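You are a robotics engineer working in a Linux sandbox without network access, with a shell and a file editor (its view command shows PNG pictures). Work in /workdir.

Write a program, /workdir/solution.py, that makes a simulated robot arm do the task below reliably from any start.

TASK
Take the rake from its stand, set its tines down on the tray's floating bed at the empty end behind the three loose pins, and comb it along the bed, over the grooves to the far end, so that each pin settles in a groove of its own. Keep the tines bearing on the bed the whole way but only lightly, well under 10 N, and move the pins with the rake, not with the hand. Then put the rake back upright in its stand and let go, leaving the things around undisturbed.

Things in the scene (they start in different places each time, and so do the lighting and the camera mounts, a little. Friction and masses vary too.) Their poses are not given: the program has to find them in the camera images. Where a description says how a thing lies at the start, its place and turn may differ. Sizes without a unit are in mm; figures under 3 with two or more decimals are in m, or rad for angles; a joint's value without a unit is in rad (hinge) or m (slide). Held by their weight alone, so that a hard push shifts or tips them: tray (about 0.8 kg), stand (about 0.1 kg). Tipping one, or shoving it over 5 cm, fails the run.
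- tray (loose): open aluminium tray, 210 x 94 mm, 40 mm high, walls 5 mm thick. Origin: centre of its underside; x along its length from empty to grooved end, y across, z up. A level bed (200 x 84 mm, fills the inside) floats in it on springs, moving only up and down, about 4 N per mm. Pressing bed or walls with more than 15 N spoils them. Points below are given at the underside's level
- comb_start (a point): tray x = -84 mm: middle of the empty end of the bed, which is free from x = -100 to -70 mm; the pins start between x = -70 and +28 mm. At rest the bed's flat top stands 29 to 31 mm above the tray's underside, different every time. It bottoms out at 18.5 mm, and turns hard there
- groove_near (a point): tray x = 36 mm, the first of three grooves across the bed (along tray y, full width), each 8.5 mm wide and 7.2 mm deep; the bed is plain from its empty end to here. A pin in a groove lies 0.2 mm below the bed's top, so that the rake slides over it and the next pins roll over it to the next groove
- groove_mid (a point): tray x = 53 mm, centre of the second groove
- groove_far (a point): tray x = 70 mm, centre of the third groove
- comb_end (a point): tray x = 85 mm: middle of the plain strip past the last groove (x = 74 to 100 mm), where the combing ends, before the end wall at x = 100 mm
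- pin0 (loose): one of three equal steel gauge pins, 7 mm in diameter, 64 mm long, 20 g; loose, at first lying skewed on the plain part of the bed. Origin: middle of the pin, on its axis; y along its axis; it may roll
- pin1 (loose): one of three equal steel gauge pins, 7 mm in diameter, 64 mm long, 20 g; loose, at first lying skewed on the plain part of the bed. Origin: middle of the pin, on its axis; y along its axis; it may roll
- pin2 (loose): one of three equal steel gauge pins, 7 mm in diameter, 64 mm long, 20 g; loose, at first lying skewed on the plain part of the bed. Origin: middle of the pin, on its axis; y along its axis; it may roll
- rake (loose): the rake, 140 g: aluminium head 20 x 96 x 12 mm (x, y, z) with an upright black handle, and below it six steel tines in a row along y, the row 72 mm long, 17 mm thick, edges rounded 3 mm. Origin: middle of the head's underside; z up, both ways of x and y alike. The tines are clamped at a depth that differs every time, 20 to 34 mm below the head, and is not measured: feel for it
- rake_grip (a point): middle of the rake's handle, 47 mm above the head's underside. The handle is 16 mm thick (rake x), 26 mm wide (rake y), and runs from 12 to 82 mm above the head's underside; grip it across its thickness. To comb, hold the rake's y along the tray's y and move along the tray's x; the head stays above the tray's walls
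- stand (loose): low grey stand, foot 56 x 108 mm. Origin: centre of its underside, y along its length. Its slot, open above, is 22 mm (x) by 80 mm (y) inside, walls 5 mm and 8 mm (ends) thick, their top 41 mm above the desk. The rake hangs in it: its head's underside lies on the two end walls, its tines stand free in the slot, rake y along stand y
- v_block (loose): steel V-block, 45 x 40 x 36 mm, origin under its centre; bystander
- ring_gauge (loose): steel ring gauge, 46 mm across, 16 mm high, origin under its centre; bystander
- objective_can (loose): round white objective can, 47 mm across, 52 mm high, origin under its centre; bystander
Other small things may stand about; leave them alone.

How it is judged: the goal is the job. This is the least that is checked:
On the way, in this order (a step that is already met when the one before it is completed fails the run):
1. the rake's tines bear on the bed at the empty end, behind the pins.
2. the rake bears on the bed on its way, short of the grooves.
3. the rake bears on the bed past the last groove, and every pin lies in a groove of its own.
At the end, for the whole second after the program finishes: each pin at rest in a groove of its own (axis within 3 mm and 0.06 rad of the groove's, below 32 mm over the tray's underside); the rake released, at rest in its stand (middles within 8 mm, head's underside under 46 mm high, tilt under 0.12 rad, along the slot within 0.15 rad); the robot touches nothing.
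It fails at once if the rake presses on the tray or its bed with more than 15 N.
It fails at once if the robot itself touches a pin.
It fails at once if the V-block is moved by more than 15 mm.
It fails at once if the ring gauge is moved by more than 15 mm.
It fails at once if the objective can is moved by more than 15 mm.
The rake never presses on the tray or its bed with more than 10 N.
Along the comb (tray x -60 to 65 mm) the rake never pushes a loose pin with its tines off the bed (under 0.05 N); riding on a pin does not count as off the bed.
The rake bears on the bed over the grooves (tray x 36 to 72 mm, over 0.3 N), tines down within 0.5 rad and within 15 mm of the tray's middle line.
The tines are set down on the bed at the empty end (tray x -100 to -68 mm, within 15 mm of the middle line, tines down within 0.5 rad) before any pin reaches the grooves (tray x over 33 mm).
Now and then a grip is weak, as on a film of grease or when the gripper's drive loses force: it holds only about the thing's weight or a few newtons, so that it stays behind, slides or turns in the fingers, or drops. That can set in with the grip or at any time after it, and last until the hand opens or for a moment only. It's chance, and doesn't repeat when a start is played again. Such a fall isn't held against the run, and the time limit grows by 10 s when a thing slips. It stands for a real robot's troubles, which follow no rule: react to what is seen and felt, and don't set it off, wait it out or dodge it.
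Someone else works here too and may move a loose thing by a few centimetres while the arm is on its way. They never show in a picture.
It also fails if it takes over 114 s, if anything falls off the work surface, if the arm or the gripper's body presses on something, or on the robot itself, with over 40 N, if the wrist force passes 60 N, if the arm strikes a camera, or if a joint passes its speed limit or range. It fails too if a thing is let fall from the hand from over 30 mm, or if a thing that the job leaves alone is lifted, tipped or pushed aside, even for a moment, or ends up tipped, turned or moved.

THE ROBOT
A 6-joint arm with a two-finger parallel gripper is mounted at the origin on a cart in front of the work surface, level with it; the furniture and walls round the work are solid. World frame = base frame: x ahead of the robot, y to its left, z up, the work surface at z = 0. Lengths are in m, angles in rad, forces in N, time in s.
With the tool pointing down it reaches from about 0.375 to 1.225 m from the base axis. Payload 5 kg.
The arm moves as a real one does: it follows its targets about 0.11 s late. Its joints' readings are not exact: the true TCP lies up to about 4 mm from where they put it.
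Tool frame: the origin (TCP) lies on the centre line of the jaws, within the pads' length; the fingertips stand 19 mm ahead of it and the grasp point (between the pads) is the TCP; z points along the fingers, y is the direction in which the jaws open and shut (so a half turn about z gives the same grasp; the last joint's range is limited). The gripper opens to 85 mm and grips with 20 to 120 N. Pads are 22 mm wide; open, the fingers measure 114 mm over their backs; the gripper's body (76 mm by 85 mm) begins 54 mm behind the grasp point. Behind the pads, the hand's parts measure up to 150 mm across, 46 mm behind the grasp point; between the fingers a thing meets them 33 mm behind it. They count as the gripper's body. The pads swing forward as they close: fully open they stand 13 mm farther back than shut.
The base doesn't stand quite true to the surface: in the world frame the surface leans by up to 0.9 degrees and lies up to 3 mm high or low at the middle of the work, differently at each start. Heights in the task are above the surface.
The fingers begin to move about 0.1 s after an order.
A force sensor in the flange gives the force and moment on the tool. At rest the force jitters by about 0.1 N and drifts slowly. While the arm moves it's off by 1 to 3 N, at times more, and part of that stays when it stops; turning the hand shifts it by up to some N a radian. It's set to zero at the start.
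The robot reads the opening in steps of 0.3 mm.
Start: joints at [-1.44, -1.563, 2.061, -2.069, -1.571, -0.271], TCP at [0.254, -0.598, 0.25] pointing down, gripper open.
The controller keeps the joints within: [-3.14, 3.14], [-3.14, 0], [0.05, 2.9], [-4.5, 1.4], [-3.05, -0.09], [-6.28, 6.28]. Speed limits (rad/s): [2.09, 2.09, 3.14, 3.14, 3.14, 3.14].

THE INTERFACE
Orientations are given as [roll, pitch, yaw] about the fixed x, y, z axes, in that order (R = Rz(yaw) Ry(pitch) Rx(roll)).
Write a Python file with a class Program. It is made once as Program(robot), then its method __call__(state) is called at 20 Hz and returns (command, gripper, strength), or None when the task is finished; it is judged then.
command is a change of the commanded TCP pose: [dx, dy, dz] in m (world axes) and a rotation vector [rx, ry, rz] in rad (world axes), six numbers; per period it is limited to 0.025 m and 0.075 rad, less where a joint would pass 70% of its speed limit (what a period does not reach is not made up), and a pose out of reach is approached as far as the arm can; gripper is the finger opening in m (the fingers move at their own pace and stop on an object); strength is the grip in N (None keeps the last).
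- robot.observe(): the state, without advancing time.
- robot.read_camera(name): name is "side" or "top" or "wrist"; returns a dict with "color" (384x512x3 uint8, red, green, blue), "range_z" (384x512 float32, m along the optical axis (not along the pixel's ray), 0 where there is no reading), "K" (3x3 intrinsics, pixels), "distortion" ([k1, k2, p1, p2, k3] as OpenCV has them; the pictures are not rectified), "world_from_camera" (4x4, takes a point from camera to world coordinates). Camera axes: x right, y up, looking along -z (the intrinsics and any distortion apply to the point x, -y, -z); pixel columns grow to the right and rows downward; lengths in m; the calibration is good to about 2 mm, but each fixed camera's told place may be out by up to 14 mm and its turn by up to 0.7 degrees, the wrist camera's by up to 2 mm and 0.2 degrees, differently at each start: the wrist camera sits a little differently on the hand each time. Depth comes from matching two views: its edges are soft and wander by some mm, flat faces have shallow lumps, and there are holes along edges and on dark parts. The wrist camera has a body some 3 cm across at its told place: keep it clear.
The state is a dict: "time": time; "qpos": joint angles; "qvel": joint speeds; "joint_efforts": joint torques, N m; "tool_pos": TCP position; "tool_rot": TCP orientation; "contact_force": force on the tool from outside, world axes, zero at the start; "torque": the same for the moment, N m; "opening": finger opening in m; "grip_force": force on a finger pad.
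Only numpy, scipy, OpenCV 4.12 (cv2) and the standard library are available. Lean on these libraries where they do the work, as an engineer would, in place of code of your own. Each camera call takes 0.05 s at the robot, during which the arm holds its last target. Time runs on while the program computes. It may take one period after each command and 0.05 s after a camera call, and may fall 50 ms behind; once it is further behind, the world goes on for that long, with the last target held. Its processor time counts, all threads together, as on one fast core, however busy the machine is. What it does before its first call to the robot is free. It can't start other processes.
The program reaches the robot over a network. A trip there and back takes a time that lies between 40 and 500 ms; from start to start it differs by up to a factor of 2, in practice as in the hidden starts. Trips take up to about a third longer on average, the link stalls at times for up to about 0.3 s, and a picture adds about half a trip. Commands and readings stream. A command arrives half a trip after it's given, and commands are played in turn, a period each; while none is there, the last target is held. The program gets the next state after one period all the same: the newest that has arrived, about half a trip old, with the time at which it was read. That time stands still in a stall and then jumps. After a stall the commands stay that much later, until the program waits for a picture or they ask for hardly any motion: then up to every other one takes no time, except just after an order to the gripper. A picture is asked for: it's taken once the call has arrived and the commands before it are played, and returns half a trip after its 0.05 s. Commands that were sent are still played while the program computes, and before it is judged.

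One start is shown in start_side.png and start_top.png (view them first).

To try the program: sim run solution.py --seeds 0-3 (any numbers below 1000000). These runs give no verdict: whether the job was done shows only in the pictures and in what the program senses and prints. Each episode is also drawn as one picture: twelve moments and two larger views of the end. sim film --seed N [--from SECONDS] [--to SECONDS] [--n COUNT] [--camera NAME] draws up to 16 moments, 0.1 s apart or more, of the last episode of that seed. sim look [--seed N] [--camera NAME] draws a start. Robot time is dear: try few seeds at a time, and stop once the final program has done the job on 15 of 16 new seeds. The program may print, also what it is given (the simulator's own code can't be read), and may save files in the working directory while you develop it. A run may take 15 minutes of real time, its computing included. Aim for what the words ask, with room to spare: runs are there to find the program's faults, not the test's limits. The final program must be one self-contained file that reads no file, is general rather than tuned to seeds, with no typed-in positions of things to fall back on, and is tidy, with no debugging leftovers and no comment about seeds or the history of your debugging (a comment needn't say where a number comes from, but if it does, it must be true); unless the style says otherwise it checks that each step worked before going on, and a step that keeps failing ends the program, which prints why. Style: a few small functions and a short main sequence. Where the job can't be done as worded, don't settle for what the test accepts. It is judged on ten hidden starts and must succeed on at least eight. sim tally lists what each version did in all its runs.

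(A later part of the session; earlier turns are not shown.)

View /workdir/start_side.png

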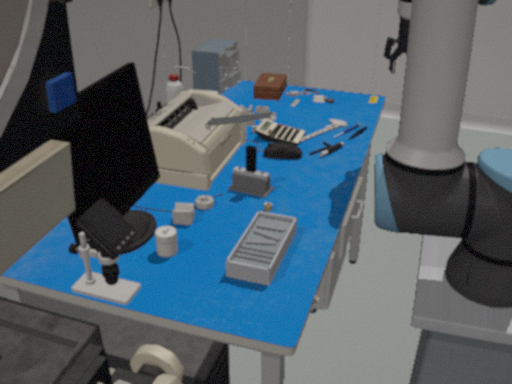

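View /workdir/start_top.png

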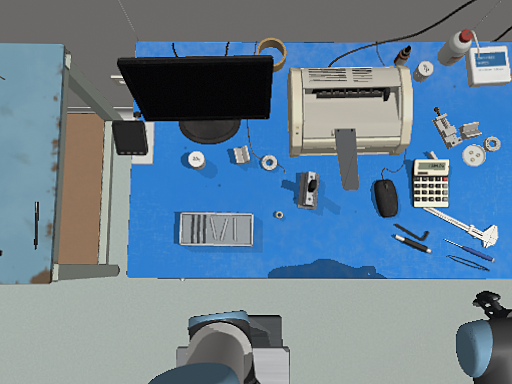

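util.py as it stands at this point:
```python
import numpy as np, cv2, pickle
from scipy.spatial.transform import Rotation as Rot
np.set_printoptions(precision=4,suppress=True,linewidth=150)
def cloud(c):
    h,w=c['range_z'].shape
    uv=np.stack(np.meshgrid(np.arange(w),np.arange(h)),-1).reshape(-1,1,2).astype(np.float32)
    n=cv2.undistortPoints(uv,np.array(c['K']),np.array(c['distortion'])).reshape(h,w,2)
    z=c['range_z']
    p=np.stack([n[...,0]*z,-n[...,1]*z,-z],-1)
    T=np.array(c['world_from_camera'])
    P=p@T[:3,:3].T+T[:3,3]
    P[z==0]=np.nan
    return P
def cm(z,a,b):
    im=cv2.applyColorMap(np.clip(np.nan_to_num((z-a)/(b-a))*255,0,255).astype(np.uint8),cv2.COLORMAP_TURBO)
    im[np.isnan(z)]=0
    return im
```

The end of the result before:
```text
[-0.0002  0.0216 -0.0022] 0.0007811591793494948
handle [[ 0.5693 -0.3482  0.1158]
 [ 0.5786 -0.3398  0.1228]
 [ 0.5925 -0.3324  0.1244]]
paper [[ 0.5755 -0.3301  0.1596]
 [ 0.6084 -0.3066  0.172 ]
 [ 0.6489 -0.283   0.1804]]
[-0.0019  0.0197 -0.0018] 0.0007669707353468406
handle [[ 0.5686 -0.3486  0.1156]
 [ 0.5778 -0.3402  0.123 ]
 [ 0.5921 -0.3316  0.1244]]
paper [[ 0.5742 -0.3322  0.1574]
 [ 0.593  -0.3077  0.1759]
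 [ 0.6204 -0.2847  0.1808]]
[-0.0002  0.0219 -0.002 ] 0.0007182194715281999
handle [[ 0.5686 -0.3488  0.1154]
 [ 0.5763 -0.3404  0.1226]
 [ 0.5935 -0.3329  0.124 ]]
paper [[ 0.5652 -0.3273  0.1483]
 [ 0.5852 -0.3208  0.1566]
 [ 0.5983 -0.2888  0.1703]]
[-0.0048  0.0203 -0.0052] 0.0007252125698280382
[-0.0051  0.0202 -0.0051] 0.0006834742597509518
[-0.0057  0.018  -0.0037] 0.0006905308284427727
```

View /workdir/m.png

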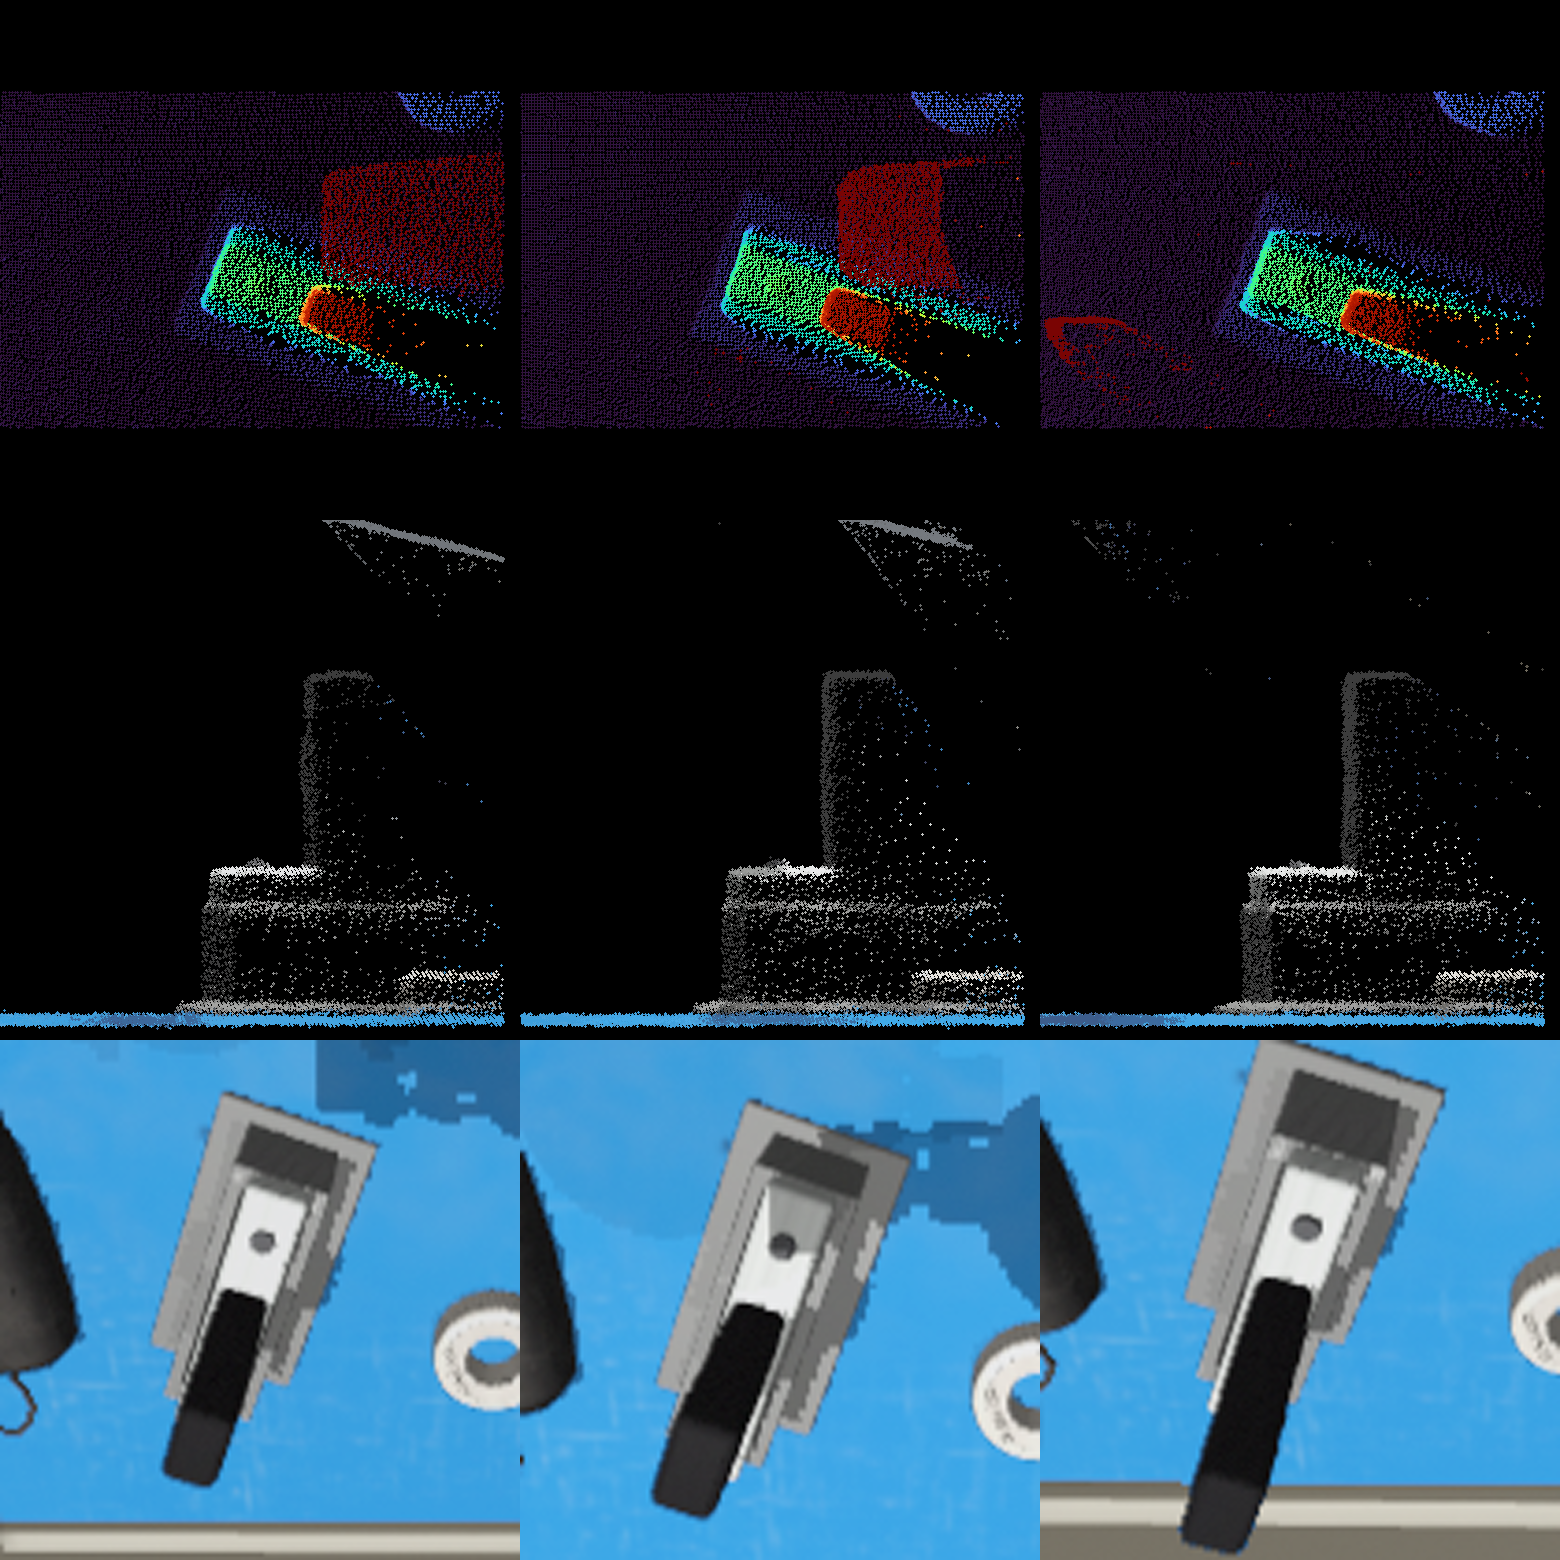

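```bash
cd /workdir; cat > probe2.py <<'E'
exec(open('probe.py').read())
def main(s):
    yield from s.move([.595,-.306,.24],hand(np.pi,.25),3); s.open=0.0
    yield from s.move([.595,-.306,.205],hand(np.pi,.25),1)
    f0=s.st['contact_force']
    for i in range(130):
        c=np.array([0,0,-.0003,0,0,0]); s.p=s.p+c[:3]; yield c
        if np.linalg.norm(s.st['contact_force']-f0)>3: break
    print('touch',s.st['tool_pos'],s.st['contact_force']-f0)
    yield from s.move([.50,-.30,.24],hand(np.pi,.25),1); s.pic()
    yield from s.move([.48,-.1,.2],hand(np.pi,.7),2); s.pic()
    yield from s.move([.41,0,.12],hand(np.pi,.7),2); s.pic()
Program.main=main
E
sim run probe2.py --seeds 5; sim film --seed 5 --from 6 --n 8
```

```text
seed 5: ran (19.99 s)
  peaks (forces smoothed over 0.04 s; joint_speed as a share of its limit): {'wrist_N': 53.28, 'joint_speed': 0.43}
  printed:
    3.4833 [-0.0001 -0.     -0.    ] [-0.81 -1.59  2.17 -2.32 -1.39  2.34] [ 2.67 -4.65  0.62]
    5.0917 [-0. -0.  0.] [-0.81 -1.55  2.2  -2.4  -1.39  2.34] [ 3.45 -4.06  1.37]
    touch [ 0.59506081 -0.30605027  0.17546423] [-2.71418679  1.93824264  5.50312266]
    12.0917 [ 0. -0.  0.] [-0.94 -1.75  2.3  -2.27 -1.37  2.21] [ 4.04 -4.19  0.41]
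    15.0833 [-0.  0. -0.] [-0.89 -2.    2.75 -2.8  -1.05  2.39] [-0.91 -4.43  0.91]
    18.15 [ 0.0233 -0.0041  0.0238] [-0.74 -2.04  2.9  -2.96 -1.13  2.52] [-0.62 -5.02  0.52]
seed 5 drawn, picture: /workdir/pics/film_8_5.png
1 run
picture: /workdir/pics/part_0_5.png
```

View /workdir/pics/part_0_5.png

```bash
cd /workdir; python3 -c "
from util import *
log,pics=pickle.load(open('d/probe.pkl','rb'))
for s in log[150:260:2]: print(round(s['time'],2),s['tool_pos'],s['contact_force'].round(2),s['opening'],s['grip_force'])
for s in log[66:100:2]: print(round(s['time'],2),s['opening'],s['grip_force'])
"
```

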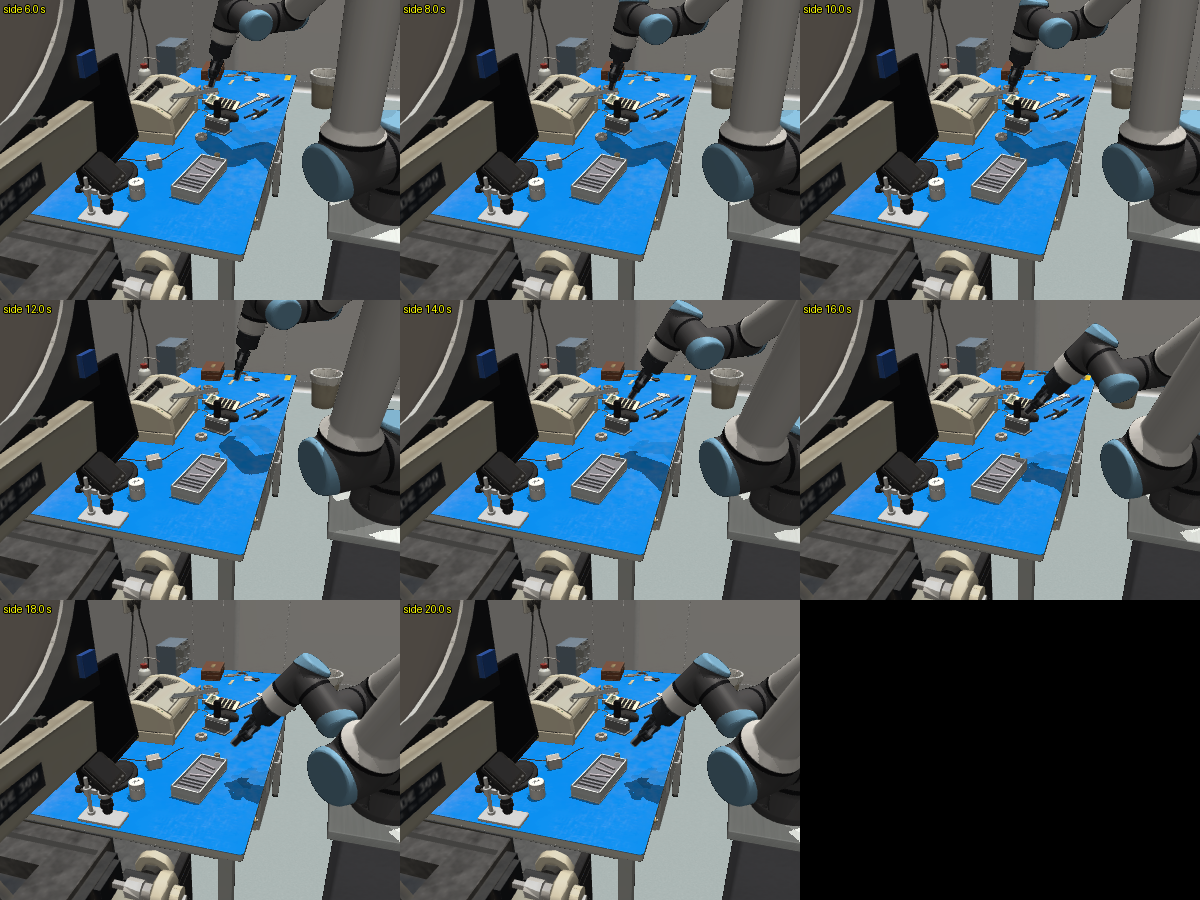

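```text
7.38 [ 0.595  -0.306   0.1935] [ 3.37 -4.69  1.08] 0.0 0.0
7.48 [ 0.595  -0.306   0.1929] [ 3.45 -4.27  1.42] 0.0 0.0
7.57 [ 0.595  -0.306   0.1924] [ 3.17 -4.54  1.21] 0.0 0.0
7.69 [ 0.595  -0.306   0.1916] [ 2.93 -4.35  0.87] 0.0 0.0
7.78 [ 0.595  -0.306   0.1911] [ 3.55 -4.73  1.07] 0.0 0.0
7.89 [ 0.595  -0.306   0.1904] [ 3.12 -4.37  1.04] 0.0 0.0
7.98 [ 0.595  -0.306   0.1899] [ 3.06 -4.27  0.96] 0.0 0.0
8.09 [ 0.595  -0.306   0.1892] [ 3.76 -4.41  1.32] 0.0 0.0
8.18 [ 0.595  -0.306   0.1887] [ 3.29 -4.73  1.18] 0.0 0.0
8.29 [ 0.595 -0.306  0.188] [ 3.39 -4.03  1.1 ] 0.0 0.0
8.39 [ 0.595  -0.306   0.1874] [ 3.62 -4.27  1.01] 0.0 0.0
8.46 [ 0.595 -0.306  0.187] [ 3.54 -4.02  0.69] 0.0 0.0
8.58 [ 0.595  -0.306   0.1863] [ 3.92 -3.94  1.35] 0.0 0.0
8.69 [ 0.595  -0.306   0.1856] [ 3.73 -4.53  0.92] 0.0 0.0
8.78 [ 0.595  -0.306   0.1851] [ 3.52 -4.18  1.58] 0.0 0.0
8.88 [ 0.595  -0.306   0.1845] [ 3.3  -4.18  1.77] 0.0 0.0
8.99 [ 0.595  -0.306   0.1838] [ 3.14 -4.71  1.53] 0.0 0.0
9.09 [ 0.595  -0.306   0.1832] [ 3.03 -4.09  1.34] 0.0 0.0
9.17 [ 0.595  -0.306   0.1828] [ 3.22 -3.81  1.99] 0.0 0.0
9.28 [ 0.595  -0.306   0.1821] [ 3.48 -4.39  1.65] 0.0 0.0
9.28 [ 0.595  -0.306   0.1821] [ 3.3  -4.28  1.36] 0.0 0.0
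9.46 [ 0.595 -0.306  0.181] [ 3.29 -3.86  1.61] 0.0 0.0
9.57 [ 0.595  -0.306   0.1805] [ 3.33 -4.17  1.51] 0.0 0.0
9.69 [ 0.595  -0.306   0.1801] [ 3.54 -4.33  1.57] 0.0 0.0
9.78 [ 0.595  -0.306   0.1796] [ 3.75 -4.74  1.41] 0.0 0.0
9.87 [ 0.595  -0.306   0.1791] [ 3.37 -3.94  1.81] 0.0 0.0
9.99 [ 0.595  -0.306   0.1783] [ 3.6  -4.55  1.33] 0.0 0.0
10.08 [ 0.595  -0.306   0.1778] [ 3.4  -4.7   1.24] 0.0 0.0
10.19 [ 0.595  -0.306   0.1771] [ 3.76 -4.26  0.99] 0.0 0.0
10.29 [ 0.595  -0.306   0.1765] [ 3.17 -4.37  0.85] 0.0 0.0
10.37 [ 0.595  -0.306   0.1761] [ 3.64 -4.46  0.88] 0.0 0.0
10.49 [ 0.5951 -0.3061  0.1755] [ 0.74 -2.12  6.87] 0.0 2.877335026860237
10.59 [ 0.5952 -0.3061  0.1752] [-4.86  1.23 16.01] 0.0 7.486273169561173
10.68 [ 0.5952 -0.3062  0.175 ] [-11.03   5.01  25.28] 0.0 12.075398278957437
10.79 [ 0.5953 -0.3063  0.1747] [-18.08   9.49  37.06] 0.0 17.846635760797653
10.88 [ 0.5954 -0.3063  0.1746] [-24.53  13.37  45.96] 0.0 22.34254315844737
10.99 [ 0.5945 -0.3062  0.1751] [12.21  1.08 11.95] 0.0 5.3975297196871
11.07 [ 0.5905 -0.3058  0.1764] [ 4.88 -3.41  0.31] 0.0 0.0
11.19 [ 0.5807 -0.3051  0.1826] [ 4.6  -4.23  0.21] 0.0 0.0
11.28 [ 0.5701 -0.3045  0.1902] [ 2.88 -2.98 -1.04] 0.0 0.0
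11.34 [ 0.5623 -0.304   0.1957] [ 3.96 -4.57  0.3 ] 0.0 0.0
11.49 [ 0.5407 -0.3027  0.2112] [ 3.12 -3.37  0.76] 0.0 0.0
11.58 [ 0.528  -0.3019  0.2203] [ 4.36 -3.15  0.51] 0.0 0.0
11.68 [ 0.5159 -0.3011  0.2289] [ 3.64 -5.22  1.76] 0.0 0.0
11.78 [ 0.5075 -0.3006  0.2349] [ 2.68 -4.89  0.89] 0.0 0.0
11.89 [ 0.5017 -0.3002  0.2391] [ 3.27 -4.92  1.33] 0.0 0.0
11.99 [ 0.5003 -0.3001  0.2399] [ 3.73 -4.19  0.74] 0.0 0.0
12.09 [ 0.5  -0.3   0.24] [ 4.04 -4.19  0.41] 0.0 0.0
12.62 [ 0.5  -0.3   0.24] [ 4.21 -4.3   0.44] 0.0 0.0
12.72 [ 0.5  -0.3   0.24] [ 3.72 -4.21  0.71] 0.0 0.0
12.81 [ 0.5  -0.3   0.24] [ 3.81 -4.32  0.78] 0.0 0.0
12.92 [ 0.4999 -0.2991  0.2399] [ 3.72 -4.94  0.58] 0.0 0.0
13.03 [ 0.4997 -0.2963  0.2393] [ 2.69 -4.62  0.66] 0.0 0.0
13.12 [ 0.4993 -0.2928  0.2386] [ 3.37 -4.73  0.01] 0.0 0.0
13.22 [ 0.4986 -0.2858  0.2372] [ 2.86 -4.57  0.06] 0.0 0.0
3.16 0.085136 0.0
3.27 0.084864 0.0
3.38 0.084864 0.0
3.48 0.084864 0.0
3.58 0.084864 0.0
3.68 0.085136 0.0
3.79 0.084864 0.0
3.88 0.079424 0.0
3.99 0.064736 0.0
4.07 0.053584 0.0
4.14 0.04216 0.0
4.28 0.019584 0.0
4.36 0.007888 0.0
4.49 0.0 0.0
4.59 0.0 0.0
4.68 0.0 0.0
4.79 0.0 0.0
```

```bash
cd /workdir; cat > kin.py <<'E'
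from util import *
from scipy.optimize import least_squares
def fk(q,p):
    d1,a2,a3,d4,d5,d6=p
    T=np.diag([-1.,-1,1,1])
    for th,d,a,al in zip(q,[d1,0,0,d4,d5,d6],[0,a2,a3,0,0,0],[np.pi/2,0,0,np.pi/2,-np.pi/2,0]):
        c,s,ca,sa=np.cos(th),np.sin(th),np.cos(al),np.sin(al)
        T=T@np.array([[c,-s*ca,s*sa,a*c],[s,c*ca,-c*sa,a*s],[0,sa,ca,d],[0,0,0,1]])
    return T
log,_=pickle.load(open('d/probe.pkl','rb'))
L=log[::8]
r=least_squares(lambda p:np.concatenate([fk(s['qpos'],p)[:3,3]-s['tool_pos'] for s in L]),[.1807,-.6127,-.57155,.17415,.11985,.3])
print(r.x,np.abs(r.fun).max()); p=r.x
s=log[-1];Ro=fk(s['qpos'],p)[:3,:3].T@Rot.from_euler('xyz',s['tool_rot']).as_matrix();print(Ro)
def hand(yaw,lean): return Rot.from_euler('z',yaw)*Rot.from_euler('y',lean)*Rot.from_euler('x',np.pi)
def ik(pos,R):
    def f(q):
        T=fk(q,p);return np.r_[T[:3,3]-pos,(Rot.from_matrix(T[:3,:3]@Ro)*R.inv()).as_rotvec()]
    r=least_squares(f,[-.4,-1.8,2.5,-2.5,-1.4,2.8]);return r.x,r.cost
if __name__=='__main__':
  for lean in (0,.25,.4,.55,.7,.85):
    print(lean,[[float(round(ik([x,0,.105],hand(np.pi+dy,lean))[0][2],2)) for dy in(-.35,0,.35)] for x in (.39,.42,.45,.48,.51)])
E
python3 kin.py
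```

```text
[ 0.181 -0.613 -0.571  0.174  0.12   0.271] 1.0076203760256419e-11
[[ 0.  1. -0.]
 [-1.  0. -0.]
 [-0.  0.  1.]]
0 [[2.63, 2.63, 2.63], [2.59, 2.59, 2.59], [2.54, 2.54, 2.54], [2.49, 2.49, 2.49], [2.44, 2.44, 2.44]]
0.25 [[2.77, 2.77, 2.75], [2.72, 2.72, 2.71], [2.67, 2.68, 2.66], [2.62, 2.63, 2.62], [2.57, 2.58, 2.57]]
0.4 [[2.85, 2.85, 2.82], [2.8, 2.81, 2.78], [2.75, 2.76, 2.74], [2.7, 2.71, 2.69], [2.65, 2.66, 2.64]]
0.55 [[2.93, 2.94, 2.89], [2.88, 2.9, 2.86], [2.83, 2.85, 2.82], [2.77, 2.79, 2.77], [2.72, 2.74, 2.72]]
0.7 [[3.02, 3.03, 2.94], [2.95, 2.99, 2.93], [2.89, 2.93, 2.89], [2.83, 2.87, 2.84], [2.77, 2.81, 2.79]]
0.85 [[3.14, 3.24, 2.96], [3.02, 3.17, 2.99], [2.94, 3.02, 2.96], [2.88, 2.94, 2.91], [2.81, 2.87, 2.85]]
```

```bash
cd /workdir; cat > vis.py <<'E'
import cv2
import numpy as np
from scipy.ndimage import map_coordinates
from scipy.optimize import least_squares, minimize
from scipy.spatial.transform import Rotation

MM = 0.001

def boxes(*rows):
    return np.array(rows, float) * MM

# Shapes as boxes: centre x, centre y, size x, size y, bottom, top.
TRAY = boxes((0, 44.5, 210, 5, 0, 40), (0, -44.5, 210, 5, 0, 40), (102.5, 0, 5, 94, 0, 40), (-102.5, 0, 5, 94, 0, 40),
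             (-34.1, 0, 131.8, 84, 0, 30), (44.5, 0, 8.5, 84, 0, 30), (61.5, 0, 8.5, 84, 0, 30), (87.1, 0, 25.8, 84, 0, 30),
             (0, 0, 200, 84, 0, 23))
STAND = boxes((0, 0, 56, 108, 0, 4), (13.5, 0, 5, 96, 4, 41), (-13.5, 0, 5, 96, 4, 41), (0, 44, 32, 8, 4, 41), (0, -44, 32, 8, 4, 41))
RAKE = boxes((0, 0, 20, 96, 0, 12), (0, 0, 16, 26, 12, 82))
SEAT = 41 * MM
RAKE_IN_STAND = np.vstack([STAND, RAKE + [0, 0, 0, 0, SEAT, SEAT]])

def pose(x=0.0, y=0.0, z=0.0, yaw=0.0, pitch=0.0, roll=0.0):
    T = np.eye(4)
    T[:3, :3] = Rotation.from_euler("xyz", [roll, pitch, yaw]).as_matrix()
    T[:3, 3] = x, y, z
    return T

def apply(T, points):
    return points @ T[:3, :3].T + T[:3, 3]

inv = np.linalg.inv
def yaw_of(T):
    return np.arctan2(T[1, 0], T[0, 0])

class View:
    def __init__(self, shot):
        self.shot = shot
        depth = shot["range_z"]
        v, u = np.nonzero(depth > 0)
        rays = cv2.undistortPoints(np.c_[u, v].astype(np.float32)[:, None], shot["K"], np.array(shot["distortion"]))[:, 0]
        self.points = apply(shot["world_from_camera"], np.c_[rays[:, 0], -rays[:, 1], -np.ones(len(u))] * depth[v, u, None])
        desk = self.points[::23]
        self.plane = np.zeros(3)
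        for band in (40, 15, 8, 4, 3):
            on = desk[np.abs(desk[:, 2] - self.desk_z(desk)) < band * MM]
            self.plane = np.linalg.lstsq(np.c_[on[:, :2], np.ones(len(on))], on[:, 2], rcond=None)[0]
        self.level = np.c_[self.points[:, :2], self.points[:, 2] - self.desk_z(self.points)]

    def desk_z(self, p):
        return p[..., :2] @ self.plane[:2] + self.plane[2]

def height_map(points, corner, size, cell):
    ij = np.floor((points[:, :2] - corner) / cell).astype(int)
    inside = np.all((ij >= 0) & (ij < size), axis=1)
    heights = np.full(size, -np.inf)
    np.maximum.at(heights, tuple(ij[inside].T), points[inside, 2])
    return heights

def top_of(shape, xy):
    over = np.all(np.abs(xy[..., None, :] - shape[:, :2]) <= shape[:, 2:4] / 2, axis=-1)
    return (over * shape[:, 5]).max(axis=-1)

def search(points, shape, centre, reach, yaws, cell, tolerance):
    half = (np.abs(shape[:, :2]) + shape[:, 2:4] / 2).max(axis=0) + 12 * MM
    n = int(np.hypot(*half) / cell)
    m = n + int(reach / cell)
    corner = centre - (m + 0.5) * cell
    heights = height_map(points, corner, (2 * m + 1,) * 2, cell)
    levels = np.unique(np.r_[0, shape[:, 5]])
    fits = [np.where(np.isfinite(heights), np.clip(1 - np.abs(heights - z) / tolerance, -1, 1), -0.2).astype(np.float32) for z in levels]
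    grid = np.stack(np.mgrid[-n:n + 1, -n:n + 1], axis=-1) * cell
    best = (-np.inf,)
    for yaw in yaws:
        local = grid @ pose(yaw=yaw)[:2, :2]
        top, within = top_of(shape, local), np.all(np.abs(local) < half, axis=-1)
        masks = [(within & (top == z)).astype(np.float32) for z in levels]
        score = sum(cv2.matchTemplate(f, k / max(k.sum(), 1), cv2.TM_CCORR) for f, k in zip(fits, masks)) / len(levels)
        ij = np.unravel_index(score.argmax(), score.shape)
        best = max(best, (score[ij], *(corner + (np.array(ij) + n + 0.5) * cell), yaw))
    return best[0], np.array(best[1:])

def distance(shape, p):
    centre = np.c_[shape[:, :2], shape[:, 4:].mean(axis=1)]
    half = np.c_[shape[:, 2:4], shape[:, 5] - shape[:, 4]] / 2
    d = np.abs(p[:, None] - centre) - half
    return (np.linalg.norm(np.maximum(d, 0), axis=2) + np.minimum(d.max(axis=2), 0)).min(axis=1)

def fit(points, shape, place, start, band=5 * MM):
    p = apply(inv(place(start)), points)
    p = points[np.all(np.abs(p) < .13, axis=1)]
    p = p[::len(p) // 8000 + 1]
    p = p[distance(shape, apply(inv(place(start)), p)) < band]
    p = p[::len(p) // 2000 + 1]
    r = least_squares(lambda q: distance(shape, apply(inv(place(q)), p)), start, loss="soft_l1", f_scale=MM, x_scale="jac", xtol=1e-5, ftol=1e-4)
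    return r.x, np.mean(np.abs(r.fun) < 1.5 * MM)
E
cat >> util.py <<'E'
def proj(c,P):
    T=np.linalg.inv(c['world_from_camera']);p=(P@T[:3,:3].T+T[:3,3])*[1,-1,-1]
    return cv2.projectPoints(p.reshape(-1,1,3),np.zeros(3),np.zeros(3),np.array(c['K']),np.array(c['distortion']))[0][:,0]
def overlay(c,items,S=4,size=None):
    im=cv2.resize(c['color'][...,::-1],None,fx=S,fy=S,interpolation=cv2.INTER_CUBIC);allp=[]
    for shape,T in items:
        for cx,cy,sx,sy,z0,z1 in shape:
            q=np.array([[cx+a*sx/2,cy+b*sy/2,z1] for a,b in((1,1),(1,-1),(-1,-1),(-1,1))])
            uv=(proj(c,q@T[:3,:3].T+T[:3,3])+.5)*S-.5;allp.append(uv)
            cv2.polylines(im,[np.round(uv).astype(np.int32)],True,(0,0,255),1)
    if size:
        a=np.vstack(allp);m=(a.min(0)+a.max(0))/2
        im=cv2.getRectSubPix(im,size,(float(int(m[0])+.5),float(int(m[1])+.5)))
    return im
def sheet(ims,n,fn='m.png'):
    ims=list(ims)
    while len(ims)%n: ims.append(np.zeros_like(ims[0]))
    cv2.imwrite(fn,np.vstack([np.hstack(ims[k:k+n]) for k in range(0,len(ims),n)]))
E
cat > t1.py <<'E'
from util import *
from vis import *
import time
cv2.setNumThreads(1)
for i in range(6):
    d=pickle.load(open(f'd/g{i}.pkl','rb'));t=time.time();v=View(d['top']);t1=time.time()
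    a=search(v.level,TRAY,np.array([.6,0]),.5,np.arange(0,np.pi,.15),.005,.02)
    b=search(v.level,RAKE_IN_STAND,np.array([.6,0]),.5,np.arange(0,np.pi,.2),.005,.025)
    print(a,b,t1-t,time.time()-t1)
log,pics=pickle.load(open('d/probe5.pkl','rb'));ims=[]
for i,(p,s) in enumerate(pics):
    v=View(p);t=time.time()
    sh,c,y=(RAKE_IN_STAND,[.56,-.33],np.arange(-2.4,-1.4,.06)) if i<3 else (TRAY,[.55,.03],np.arange(1.1,1.8,.04))
    sc,q=search(v.level,sh,np.array(c),.07,y,.002,.008);t1=time.time()
    r,g=fit(v.level[v.level[:,2]>.008],sh,lambda q:pose(q[0],q[1],q[3],q[2]),np.r_[q,0])
    print(sc,q,r,g,t1-t,time.time()-t1)
    T=pose(r[0],r[1],r[3],r[2]);S=np.eye(4);S[2,:2]=v.plane[:2];S[2,3]=v.plane[2]
    ims.append(overlay(p,[(sh,S@T)],4 if i<3 else 2,(600,640)))
sheet(ims,3)
E
python3 t1.py
```

View /workdir/m.png

```text
(np.float32(0.62485844), array([0.49, 0.11, 1.2 ])) (np.float32(0.5762436), array([ 0.48 , -0.295,  1.4  ])) 0.03734540939331055 0.12921404838562012
(np.float32(0.6241947), array([0.565, 0.055, 1.95 ])) (np.float32(0.5793882), array([ 0.485, -0.245,  1.4  ])) 0.045244693756103516 0.12307262420654297
(np.float32(0.6261518), array([ 0.535, -0.015,  1.35 ])) (np.float32(0.6083108), array([ 0.565, -0.225,  1.4  ])) 0.0348820686340332 0.12243366241455078
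(np.float32(0.61210316), array([0.445, 0.065, 1.65 ])) (np.float32(0.5943828), array([ 0.5 , -0.27,  1.4 ])) 0.02808213233947754 0.11706161499023438
(np.float32(0.6295811), array([ 0.58 , -0.055,  1.35 ])) (np.float32(0.5805074), array([ 0.48, -0.35,  1.6 ])) 0.02517247200012207 0.1231224536895752
(np.float32(0.58148885), array([0.54, 0.03, 1.35])) (np.float32(0.22794919), array([ 0.575, -0.345,  1.2  ])) 0.025885343551635742 0.11375164985656738
0.30106142 [ 0.582 -0.34  -1.92 ] [ 0.5827 -0.3397 -1.9311  0.0002] 0.8983050847457628 0.12143182754516602 0.032727718353271484
0.28357217 [ 0.58 -0.34 -1.92] [ 0.582  -0.3407 -1.9275  0.0002] 0.8941425546930134 0.13571476936340332 0.03678011894226074
0.49338883 [ 0.582 -0.34  -1.92 ] [ 0.583  -0.3405 -1.9308  0.0001] 0.9185840707964602 0.12297940254211426 0.03991818428039551
0.4508828 [0.534 0.036 1.42 ] [ 0.5345  0.0355  1.4159 -0.0001] 0.927263479145473 0.22213435173034668 0.05553603172302246
0.31957164 [0.534 0.036 1.42 ] [ 0.5346  0.0352  1.417  -0.    ] 0.935179358086847 0.2412736415863037 0.05824542045593262
0.29254717 [0.534 0.034 1.42 ] [ 0.5339  0.0347  1.4172 -0.0001] 0.9482649842271293 0.23213791847229004 0.03639054298400879
```

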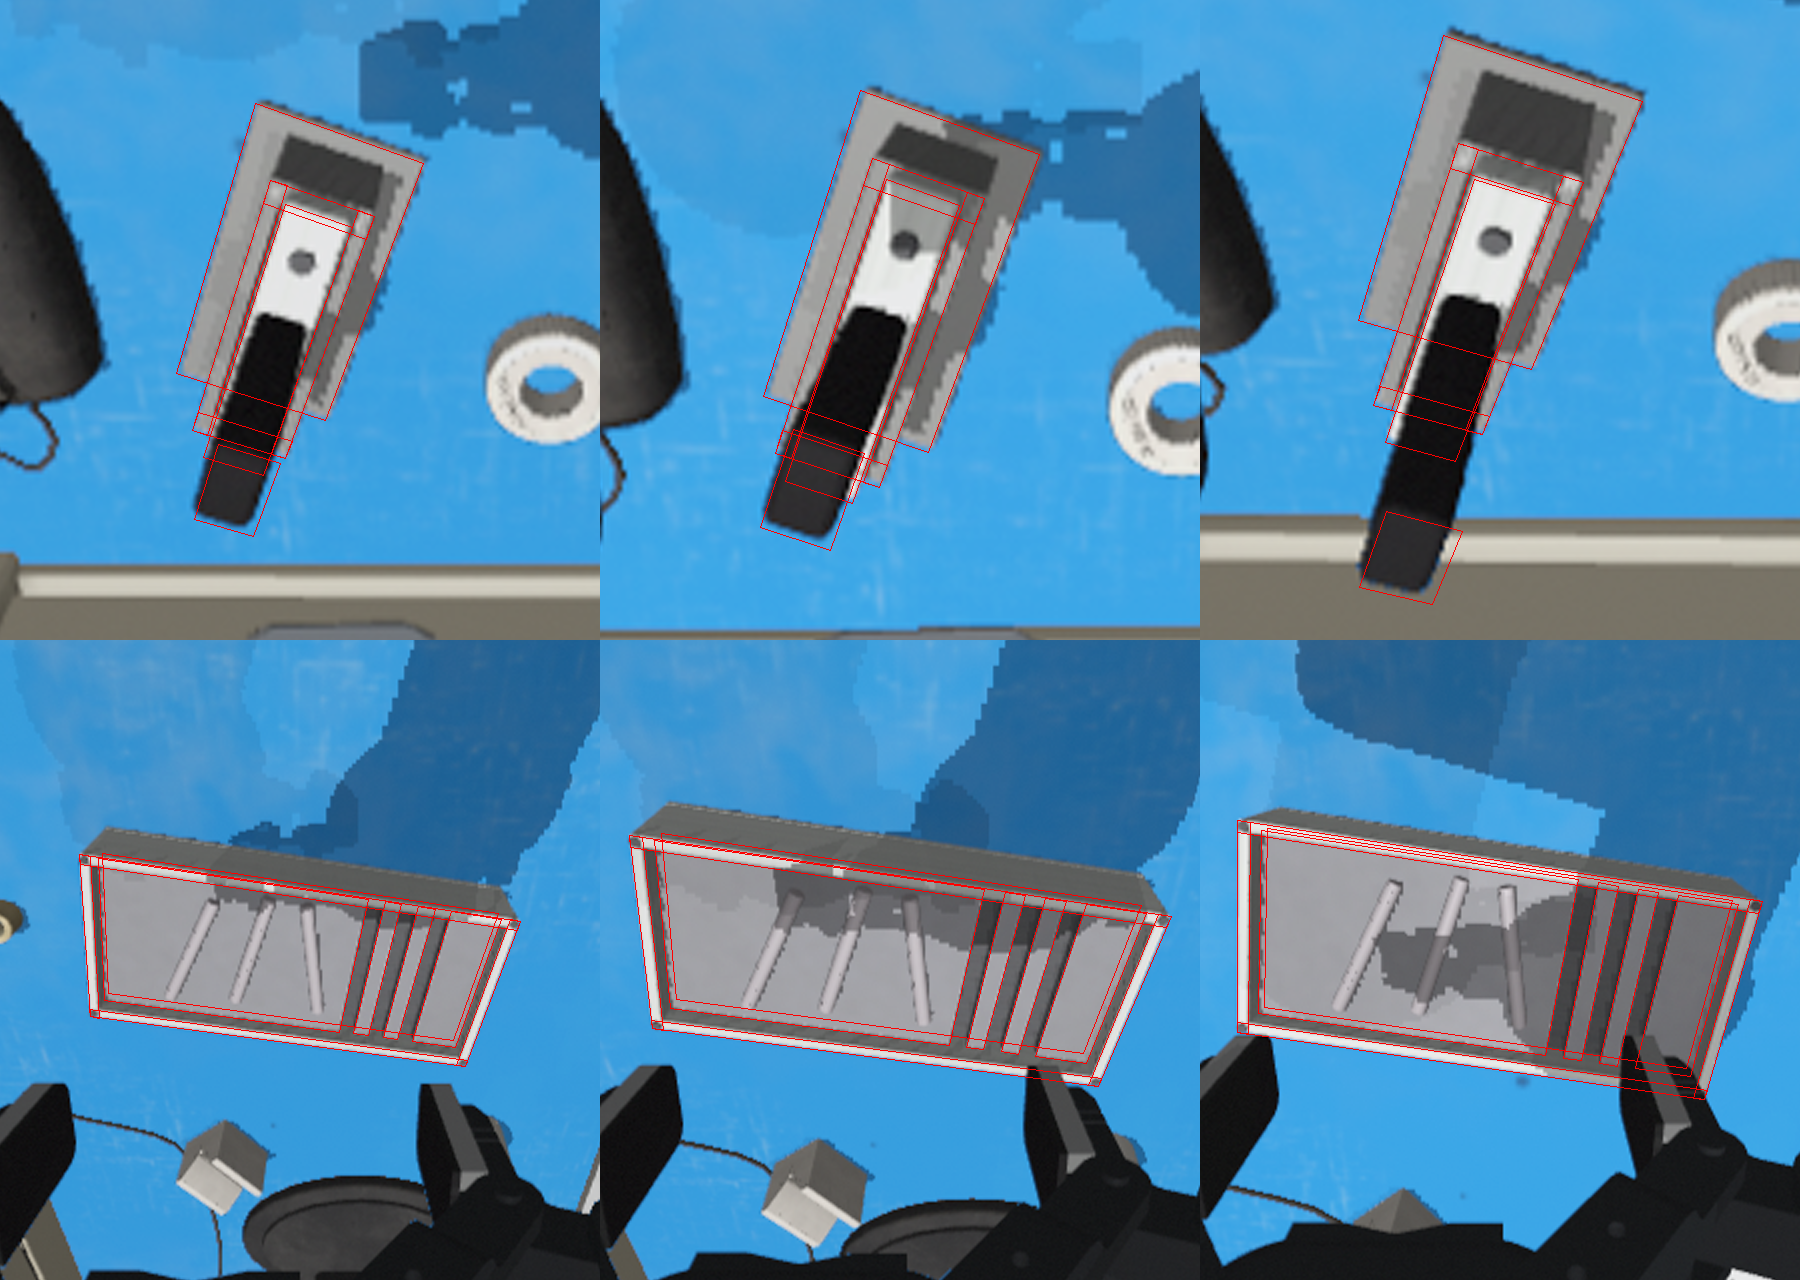

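```bash
cd /workdir; cat > v1.py <<'E'
exec(open('vis.py').read())
PERIOD=.05
HAND = boxes((0,0,27,75,-35,19),(0,0,40,150,-60,-30),(0,0,76,85,-200,-54))
class Trouble(Exception): pass
def blend(a,b,u):
    T=np.eye(4)
    T[:3,:3]=Rotation.from_rotvec(u*turn(a,b)).as_matrix()@a[:3,:3]
    T[:3,3]=a[:3,3]+u*(b[:3,3]-a[:3,3]); return T
def turn(a,b): return Rotation.from_matrix(b[:3,:3]@a[:3,:3].T).as_rotvec()
class Arm:
    def __init__(s,robot):
        s.robot=robot; s.forces=[]; s.update(robot.observe()); s.target=s.measured(); s.opening=.085
    def update(s,st): s.state=st; s.forces.append(np.array(st['contact_force']))
    def measured(s): return pose(*s.state['tool_pos'],*s.state['tool_rot'][::-1])
    def force(s,n): return np.mean(s.forces[-n:],axis=0)
    def step(s,T):
        c=np.r_[T[:3,3]-s.target[:3,3],turn(s.target,T)]; s.target=T
        yield c,s.opening,80
    def wait(s,t):
        for _ in range(round(t/PERIOD)): yield from s.step(s.target)
    def move(s,goal,speed=.2,bend=0):
        a=s.target
        n=int(max(np.linalg.norm(goal[:3,3]-a[:3,3])/speed,np.linalg.norm(turn(a,goal))/.8,.3)/PERIOD)+4
        for u in (1-np.cos(np.linspace(0,np.pi,n+1)[1:]))/2:
            T=blend(a,goal,u); T[:3,3]+=2*u*(1-u)*bend
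            yield from s.step(T)
    def settle(s):
        for _ in range(50):
            yield from s.step(s.target)
            if np.linalg.norm(s.state['tool_pos']-s.target[:3,3])<.2*MM and np.abs(s.state['qvel']).max()<.006: return
        raise Trouble('no reach')
    def look(s):
        yield from s.settle()
        return View(s.robot.read_camera('wrist'))
    def feel(s,depth,lead,thr=1.5):
        yield from s.settle(); yield from s.wait(.4)
        n0=len(s.forces)-8; floor=s.target[2,3]-depth
        while s.state['tool_pos'][2]>floor+.1*MM:
            zero=np.median(s.forces[max(n0,len(s.forces)-50):-6] or s.forces[-8:],axis=0)
            if s.force(2)[2]-zero[2]>thr: return zero
            T=s.target.copy(); T[2,3]=max(T[2,3]-.2*MM,s.state['tool_pos'][2]-lead,floor)
            yield from s.step(T)
def outward(T):
    return T if T[:2,1]@T[:2,3]>0 else T@pose(yaw=np.pi)
def locate(v,shape,guess,tag=''):
    pts=v.level[v.level[:,2]<shape[:,5].max()+10*MM]
    sc,q=search(pts,shape,guess[:2,3],.07,yaw_of(guess)+np.arange(-.4,.41,.05),.0025,.008)
    res=[fit(pts[pts[:,2]>.008],shape,lambda q:pose(*q),np.r_[q[:2],0,q[2]+f]) for f in ([0,np.pi] if shape is TRAY else [0])]
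    r,g=max(res,key=lambda r:r[1])
    print(tag,round(sc,2),r.round(4),[round(x[1],3) for x in res])
    return pose(r[0],r[1],r[2]+v.desk_z(r),r[3])
def grip_pose(lean): return pose(z=55*MM,yaw=-np.pi/2,pitch=lean,roll=np.pi)
def inhand(arm,v,grip):
    r,g=fit(v.points,RAKE,lambda q:arm.target@inv(grip)@pose(*q[:3],roll=q[3]),np.zeros(4),4*MM)
    print('inhand',r.round(4),g,arm.state['opening'],arm.state['grip_force'],arm.state['time'])
    return inv(pose(*r[:3],roll=r[3]))@grip
def job(arm):
    v=View(arm.robot.read_camera('top')); pts=v.level[v.level[:,2]<.135]
    _,a=search(pts,TRAY,np.array([.6,0]),.5,np.arange(0,np.pi,.15),.005,.02)
    _,b=search(pts,RAKE_IN_STAND,np.array([.6,0]),.5,np.arange(0,np.pi,.2),.005,.025)
    tray=pose(*a[:2],0,a[2]); stand=outward(pose(*b[:2],0,b[2]))
    arm.opening=.05
    yield from arm.move(stand@pose(y=-.08,z=.2)@grip_pose(.25),.25)
    v=yield from arm.look()
    stand=locate(v,RAKE_IN_STAND,stand,'rake')
    over=v.points[(v.level[:,2]>.135)&(v.level[:,2]<.21)&(np.linalg.norm(v.level[:,:2]-stand[:2,3],axis=1)<.15)][::3]
    for lean in np.arange(.25,.91,.05):
        c=min(distance(HAND,apply(inv(stand@pose(z=SEAT+l)@grip_pose(lean)),over)).min(initial=1) for l in (0,.02,.04))
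        if c>.010: break
    print('lean',lean,c)
    grip=grip_pose(lean)
    yield from arm.move(stand@pose(z=SEAT)@grip@pose(z=-.07))
    v=yield from arm.look()
    stand=locate(v,RAKE_IN_STAND,stand,'rake')
    yield from arm.move(stand@pose(z=SEAT)@grip,.08)
    yield from arm.settle()
    arm.opening=0
    yield from arm.wait(1.)
    yield from arm.move(stand@pose(z=SEAT+.039)@grip,.05)
    v=yield from arm.look(); grip=inhand(arm,v,grip)
    locate(v,STAND,stand,'stand')
    yield from arm.move(stand@pose(y=-.04,z=SEAT+.042)@grip,.1)
    def at(x,z,y=0): return outward(tray@pose(x,y,z))@grip
    g=at(-.1,.115); d=g[:3,3]-arm.target[:3,3]
    yield from arm.move(g,.15,np.array([-abs(d[0])/2,d[1]/2,d[2]/2]))
    v=yield from arm.look(); grip=inhand(arm,v,grip)
    tray=locate(v,TRAY,tray,'tray')
    yield from arm.move(at(-.085,.082),.08)
    v=yield from arm.look(); grip=inhand(arm,v,grip)
    tray=locate(v,TRAY,tray,'tray')
    yield from arm.move(at(-.085,.068),.03)
    zero=yield from arm.feel(.024,1.1*MM)
    print('touch',arm.state['time'],(inv(tray)@arm.measured()@inv(grip))[:3,3],zero)
    surf=arm.state['tool_pos'][2]+(arm.force(1)-zero)[2]/4000
    for x in np.r_[np.full(10,-.085),np.linspace(-.085,.086,340),np.full(10,.086)]:
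        surf+=.08*(arm.state['tool_pos'][2]+(arm.force(1)-zero)[2]/4000-surf)
        T=at(x,0); T[2,3]=surf-.001
        yield from arm.step(T)
    print('combed',arm.state['time'])
    yield from arm.move(at(.086,.082),.04)
    v=yield from arm.look(); grip=inhand(arm,v,grip); print(arm.force(5)-zero)
    yield from arm.move(at(-.1,.115),.15)
    v=yield from arm.look(); grip=inhand(arm,v,grip)
    tray=locate(v,TRAY,tray,'tray')
    g=stand@pose(y=-.04,z=SEAT+.042)@grip; d=g[:3,3]-arm.target[:3,3]
    yield from arm.move(g,.15,np.array([-abs(d[0])/2,-d[1]/2,-d[2]/2]))
    v=yield from arm.look(); grip=inhand(arm,v,grip)
    stand=locate(v,STAND,stand,'stand')
    yield from arm.move(stand@pose(z=SEAT+.039)@grip,.08)
    v=yield from arm.look(); grip=inhand(arm,v,grip)
    stand=locate(v,STAND,stand,'stand')
    yield from arm.move(stand@pose(z=SEAT+.002)@grip,.015)
    zero=yield from arm.feel(.004,.25*MM)
    print('seat',arm.state['time'],(inv(stand)@arm.measured()@inv(grip))[:3,3],zero)
    arm.opening=.05
    yield from arm.wait(.8)
    yield from arm.move(arm.target@pose(z=-.07),.1)
    v=yield from arm.look()
    locate(v,RAKE_IN_STAND,stand,'rake')
class Program:
    def __init__(s,robot): s.arm=Arm(robot); s.steps=job(s.arm)
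    def __call__(s,st):
        s.arm.update(st)
        return next(s.steps,None)
E
cat > wrap.txt <<'E'

import pickle as _p, traceback as _tb, os as _os
_P=Program
class _R:
    def __init__(s,r): s.r=r; s.pics=[]
    def observe(s): return s.r.observe()
    def read_camera(s,n):
        c=s.r.read_camera(n); s.pics.append((c,s.r.observe())); return c
class Program:
    def __init__(s,r): s.r=_R(r); s.p=_P(s.r); s.log=[]; s.n=0
    def save(s):
        fn='d/r_%d.pkl'%(abs(int(s.r.pics[0][0]['world_from_camera'][0,3]*1e8))%100000)
        _p.dump((s.log,s.r.pics),open(fn,'wb')); return fn
    def __call__(s,st):
        s.log.append(st)
        try: c=s.p(st)
        except Exception: print(_tb.format_exc()); c=None
        if c is None: print(s.save())
        return c
E
cat v1.py wrap.txt > dev.py; sim run dev.py --seeds 0-1
```

```text
seed 0: stopped at 11.78 s: the arm or the gripper's body pressed on something with over 40 N (11.78 s, 0.57 s of it while the program computed)
  peaks (forces smoothed over 0.04 s; joint_speed as a share of its limit): {'wrist_N': 2.47, 'joint_speed': 0.47}
  printed:
    rake 0.47 [ 0.4764 -0.2888  0.     -1.6328] [np.float64(0.932)]
    lean 0.8999999999999999 -0.006582585660458294
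    rake 0.39 [ 0.4756 -0.2899  0.     -1.6367] [np.float64(0.949)]
    inhand [-0.0009 -0.0002 -0.0007  0.0016] 0.9165507649513213 0.01496 77.83459782600403 9.6583
    stand 0.23 [ 4.7540e-01 -2.8910e-01  3.0000e-04 -1.6425e+00] [np.float64(0.938)]
seed 1: ran (58.44 s, 1.62 s of it while the program computed)
  peaks (forces smoothed over 0.04 s; joint_speed as a share of its limit): {'wrist_N': 3.84, 'joint_speed': 0.61}
  printed:
    rake 0.51 [ 4.9700e-01 -2.5770e-01 -3.0000e-04 -1.7682e+00] [np.float64(0.9)]
    lean 0.8999999999999999 -0.0107191068413721
    rake 0.37 [ 0.4968 -0.2585 -0.     -1.7689] [np.float64(0.938)]
    inhand [ 0.0006 -0.     -0.0007 -0.0084] 0.901685393258427 0.01496 77.72447347640991 9.85
    stand 0.23 [ 4.9650e-01 -2.5760e-01  2.0000e-04 -1.7594e+00] [np.float64(0.96)]
    inhand [ 0.0001 -0.     -0.0001 -0.0017] 0.9070904645476773 0.01496 77.76340126991272 13.1167
    tray -0.16 [ 0.5201  0.034  -0.      1.7179] [np.float64(0.727), np.float64(0.674)]
    inhand [ 0.0001 -0.      0.     -0.0009] 0.9062119366626066 0.01496 77.65331625938416 15.0083
    tray 0.22 [ 0.5704  0.049  -0.005   1.8856] [np.float64(0.675), np.float64(0.652)]
    touch 23.0167 [-8.49715340e-02  8.38244145e-06  5.47277904e-02] [-11.75549997   1.40402393  -8.41031837]
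    combed 41.0083
    inhand [ 0.0003 -0.0003  0.     -0.0061] 0.9043824701195219 0.01496 79.93244647979736 42.3167
    [-0.05347742  0.10805475 -0.63631616]
    inhand [-0.0003 -0.     -0.0001 -0.0008] 0.9128491620111732 0.01496 79.94138360023499 44.4583
    tray -0.14 [0.5482 0.012  0.     1.3151] [np.float64(0.697), np.float64(0.697)]
    inhand [0.     0.0001 0.0001 0.0028] 0.9145299145299145 0.01496 79.93067264556885 47.1917
    stand 0.27 [ 0.4963 -0.2579  0.     -1.767 ] [np.float64(0.953)]
    inhand [ 0.0001 -0.0001 -0.     -0.0015] 0.922237380627558 0.01496 79.95154023170471 48.65
    stand 0.22 [ 4.9640e-01 -2.5770e-01  3.0000e-04 -1.7615e+00] [np.float64(0.957)]
    seat 54.4417 [-3.28467192e-05 -6.36417814e-06  4.10738144e-02] [-12.89227869   5.73450812  -8.33587002]
    rake 0.36 [ 0.4966 -0.258  -0.     -1.7633] [np.float64(0.949)]
    d/r_18401.pkl
seed 0 drawn, picture: /workdir/pics/film_10_0.png
seed 1 drawn, picture: /workdir/pics/film_10_1.png
2 run
```

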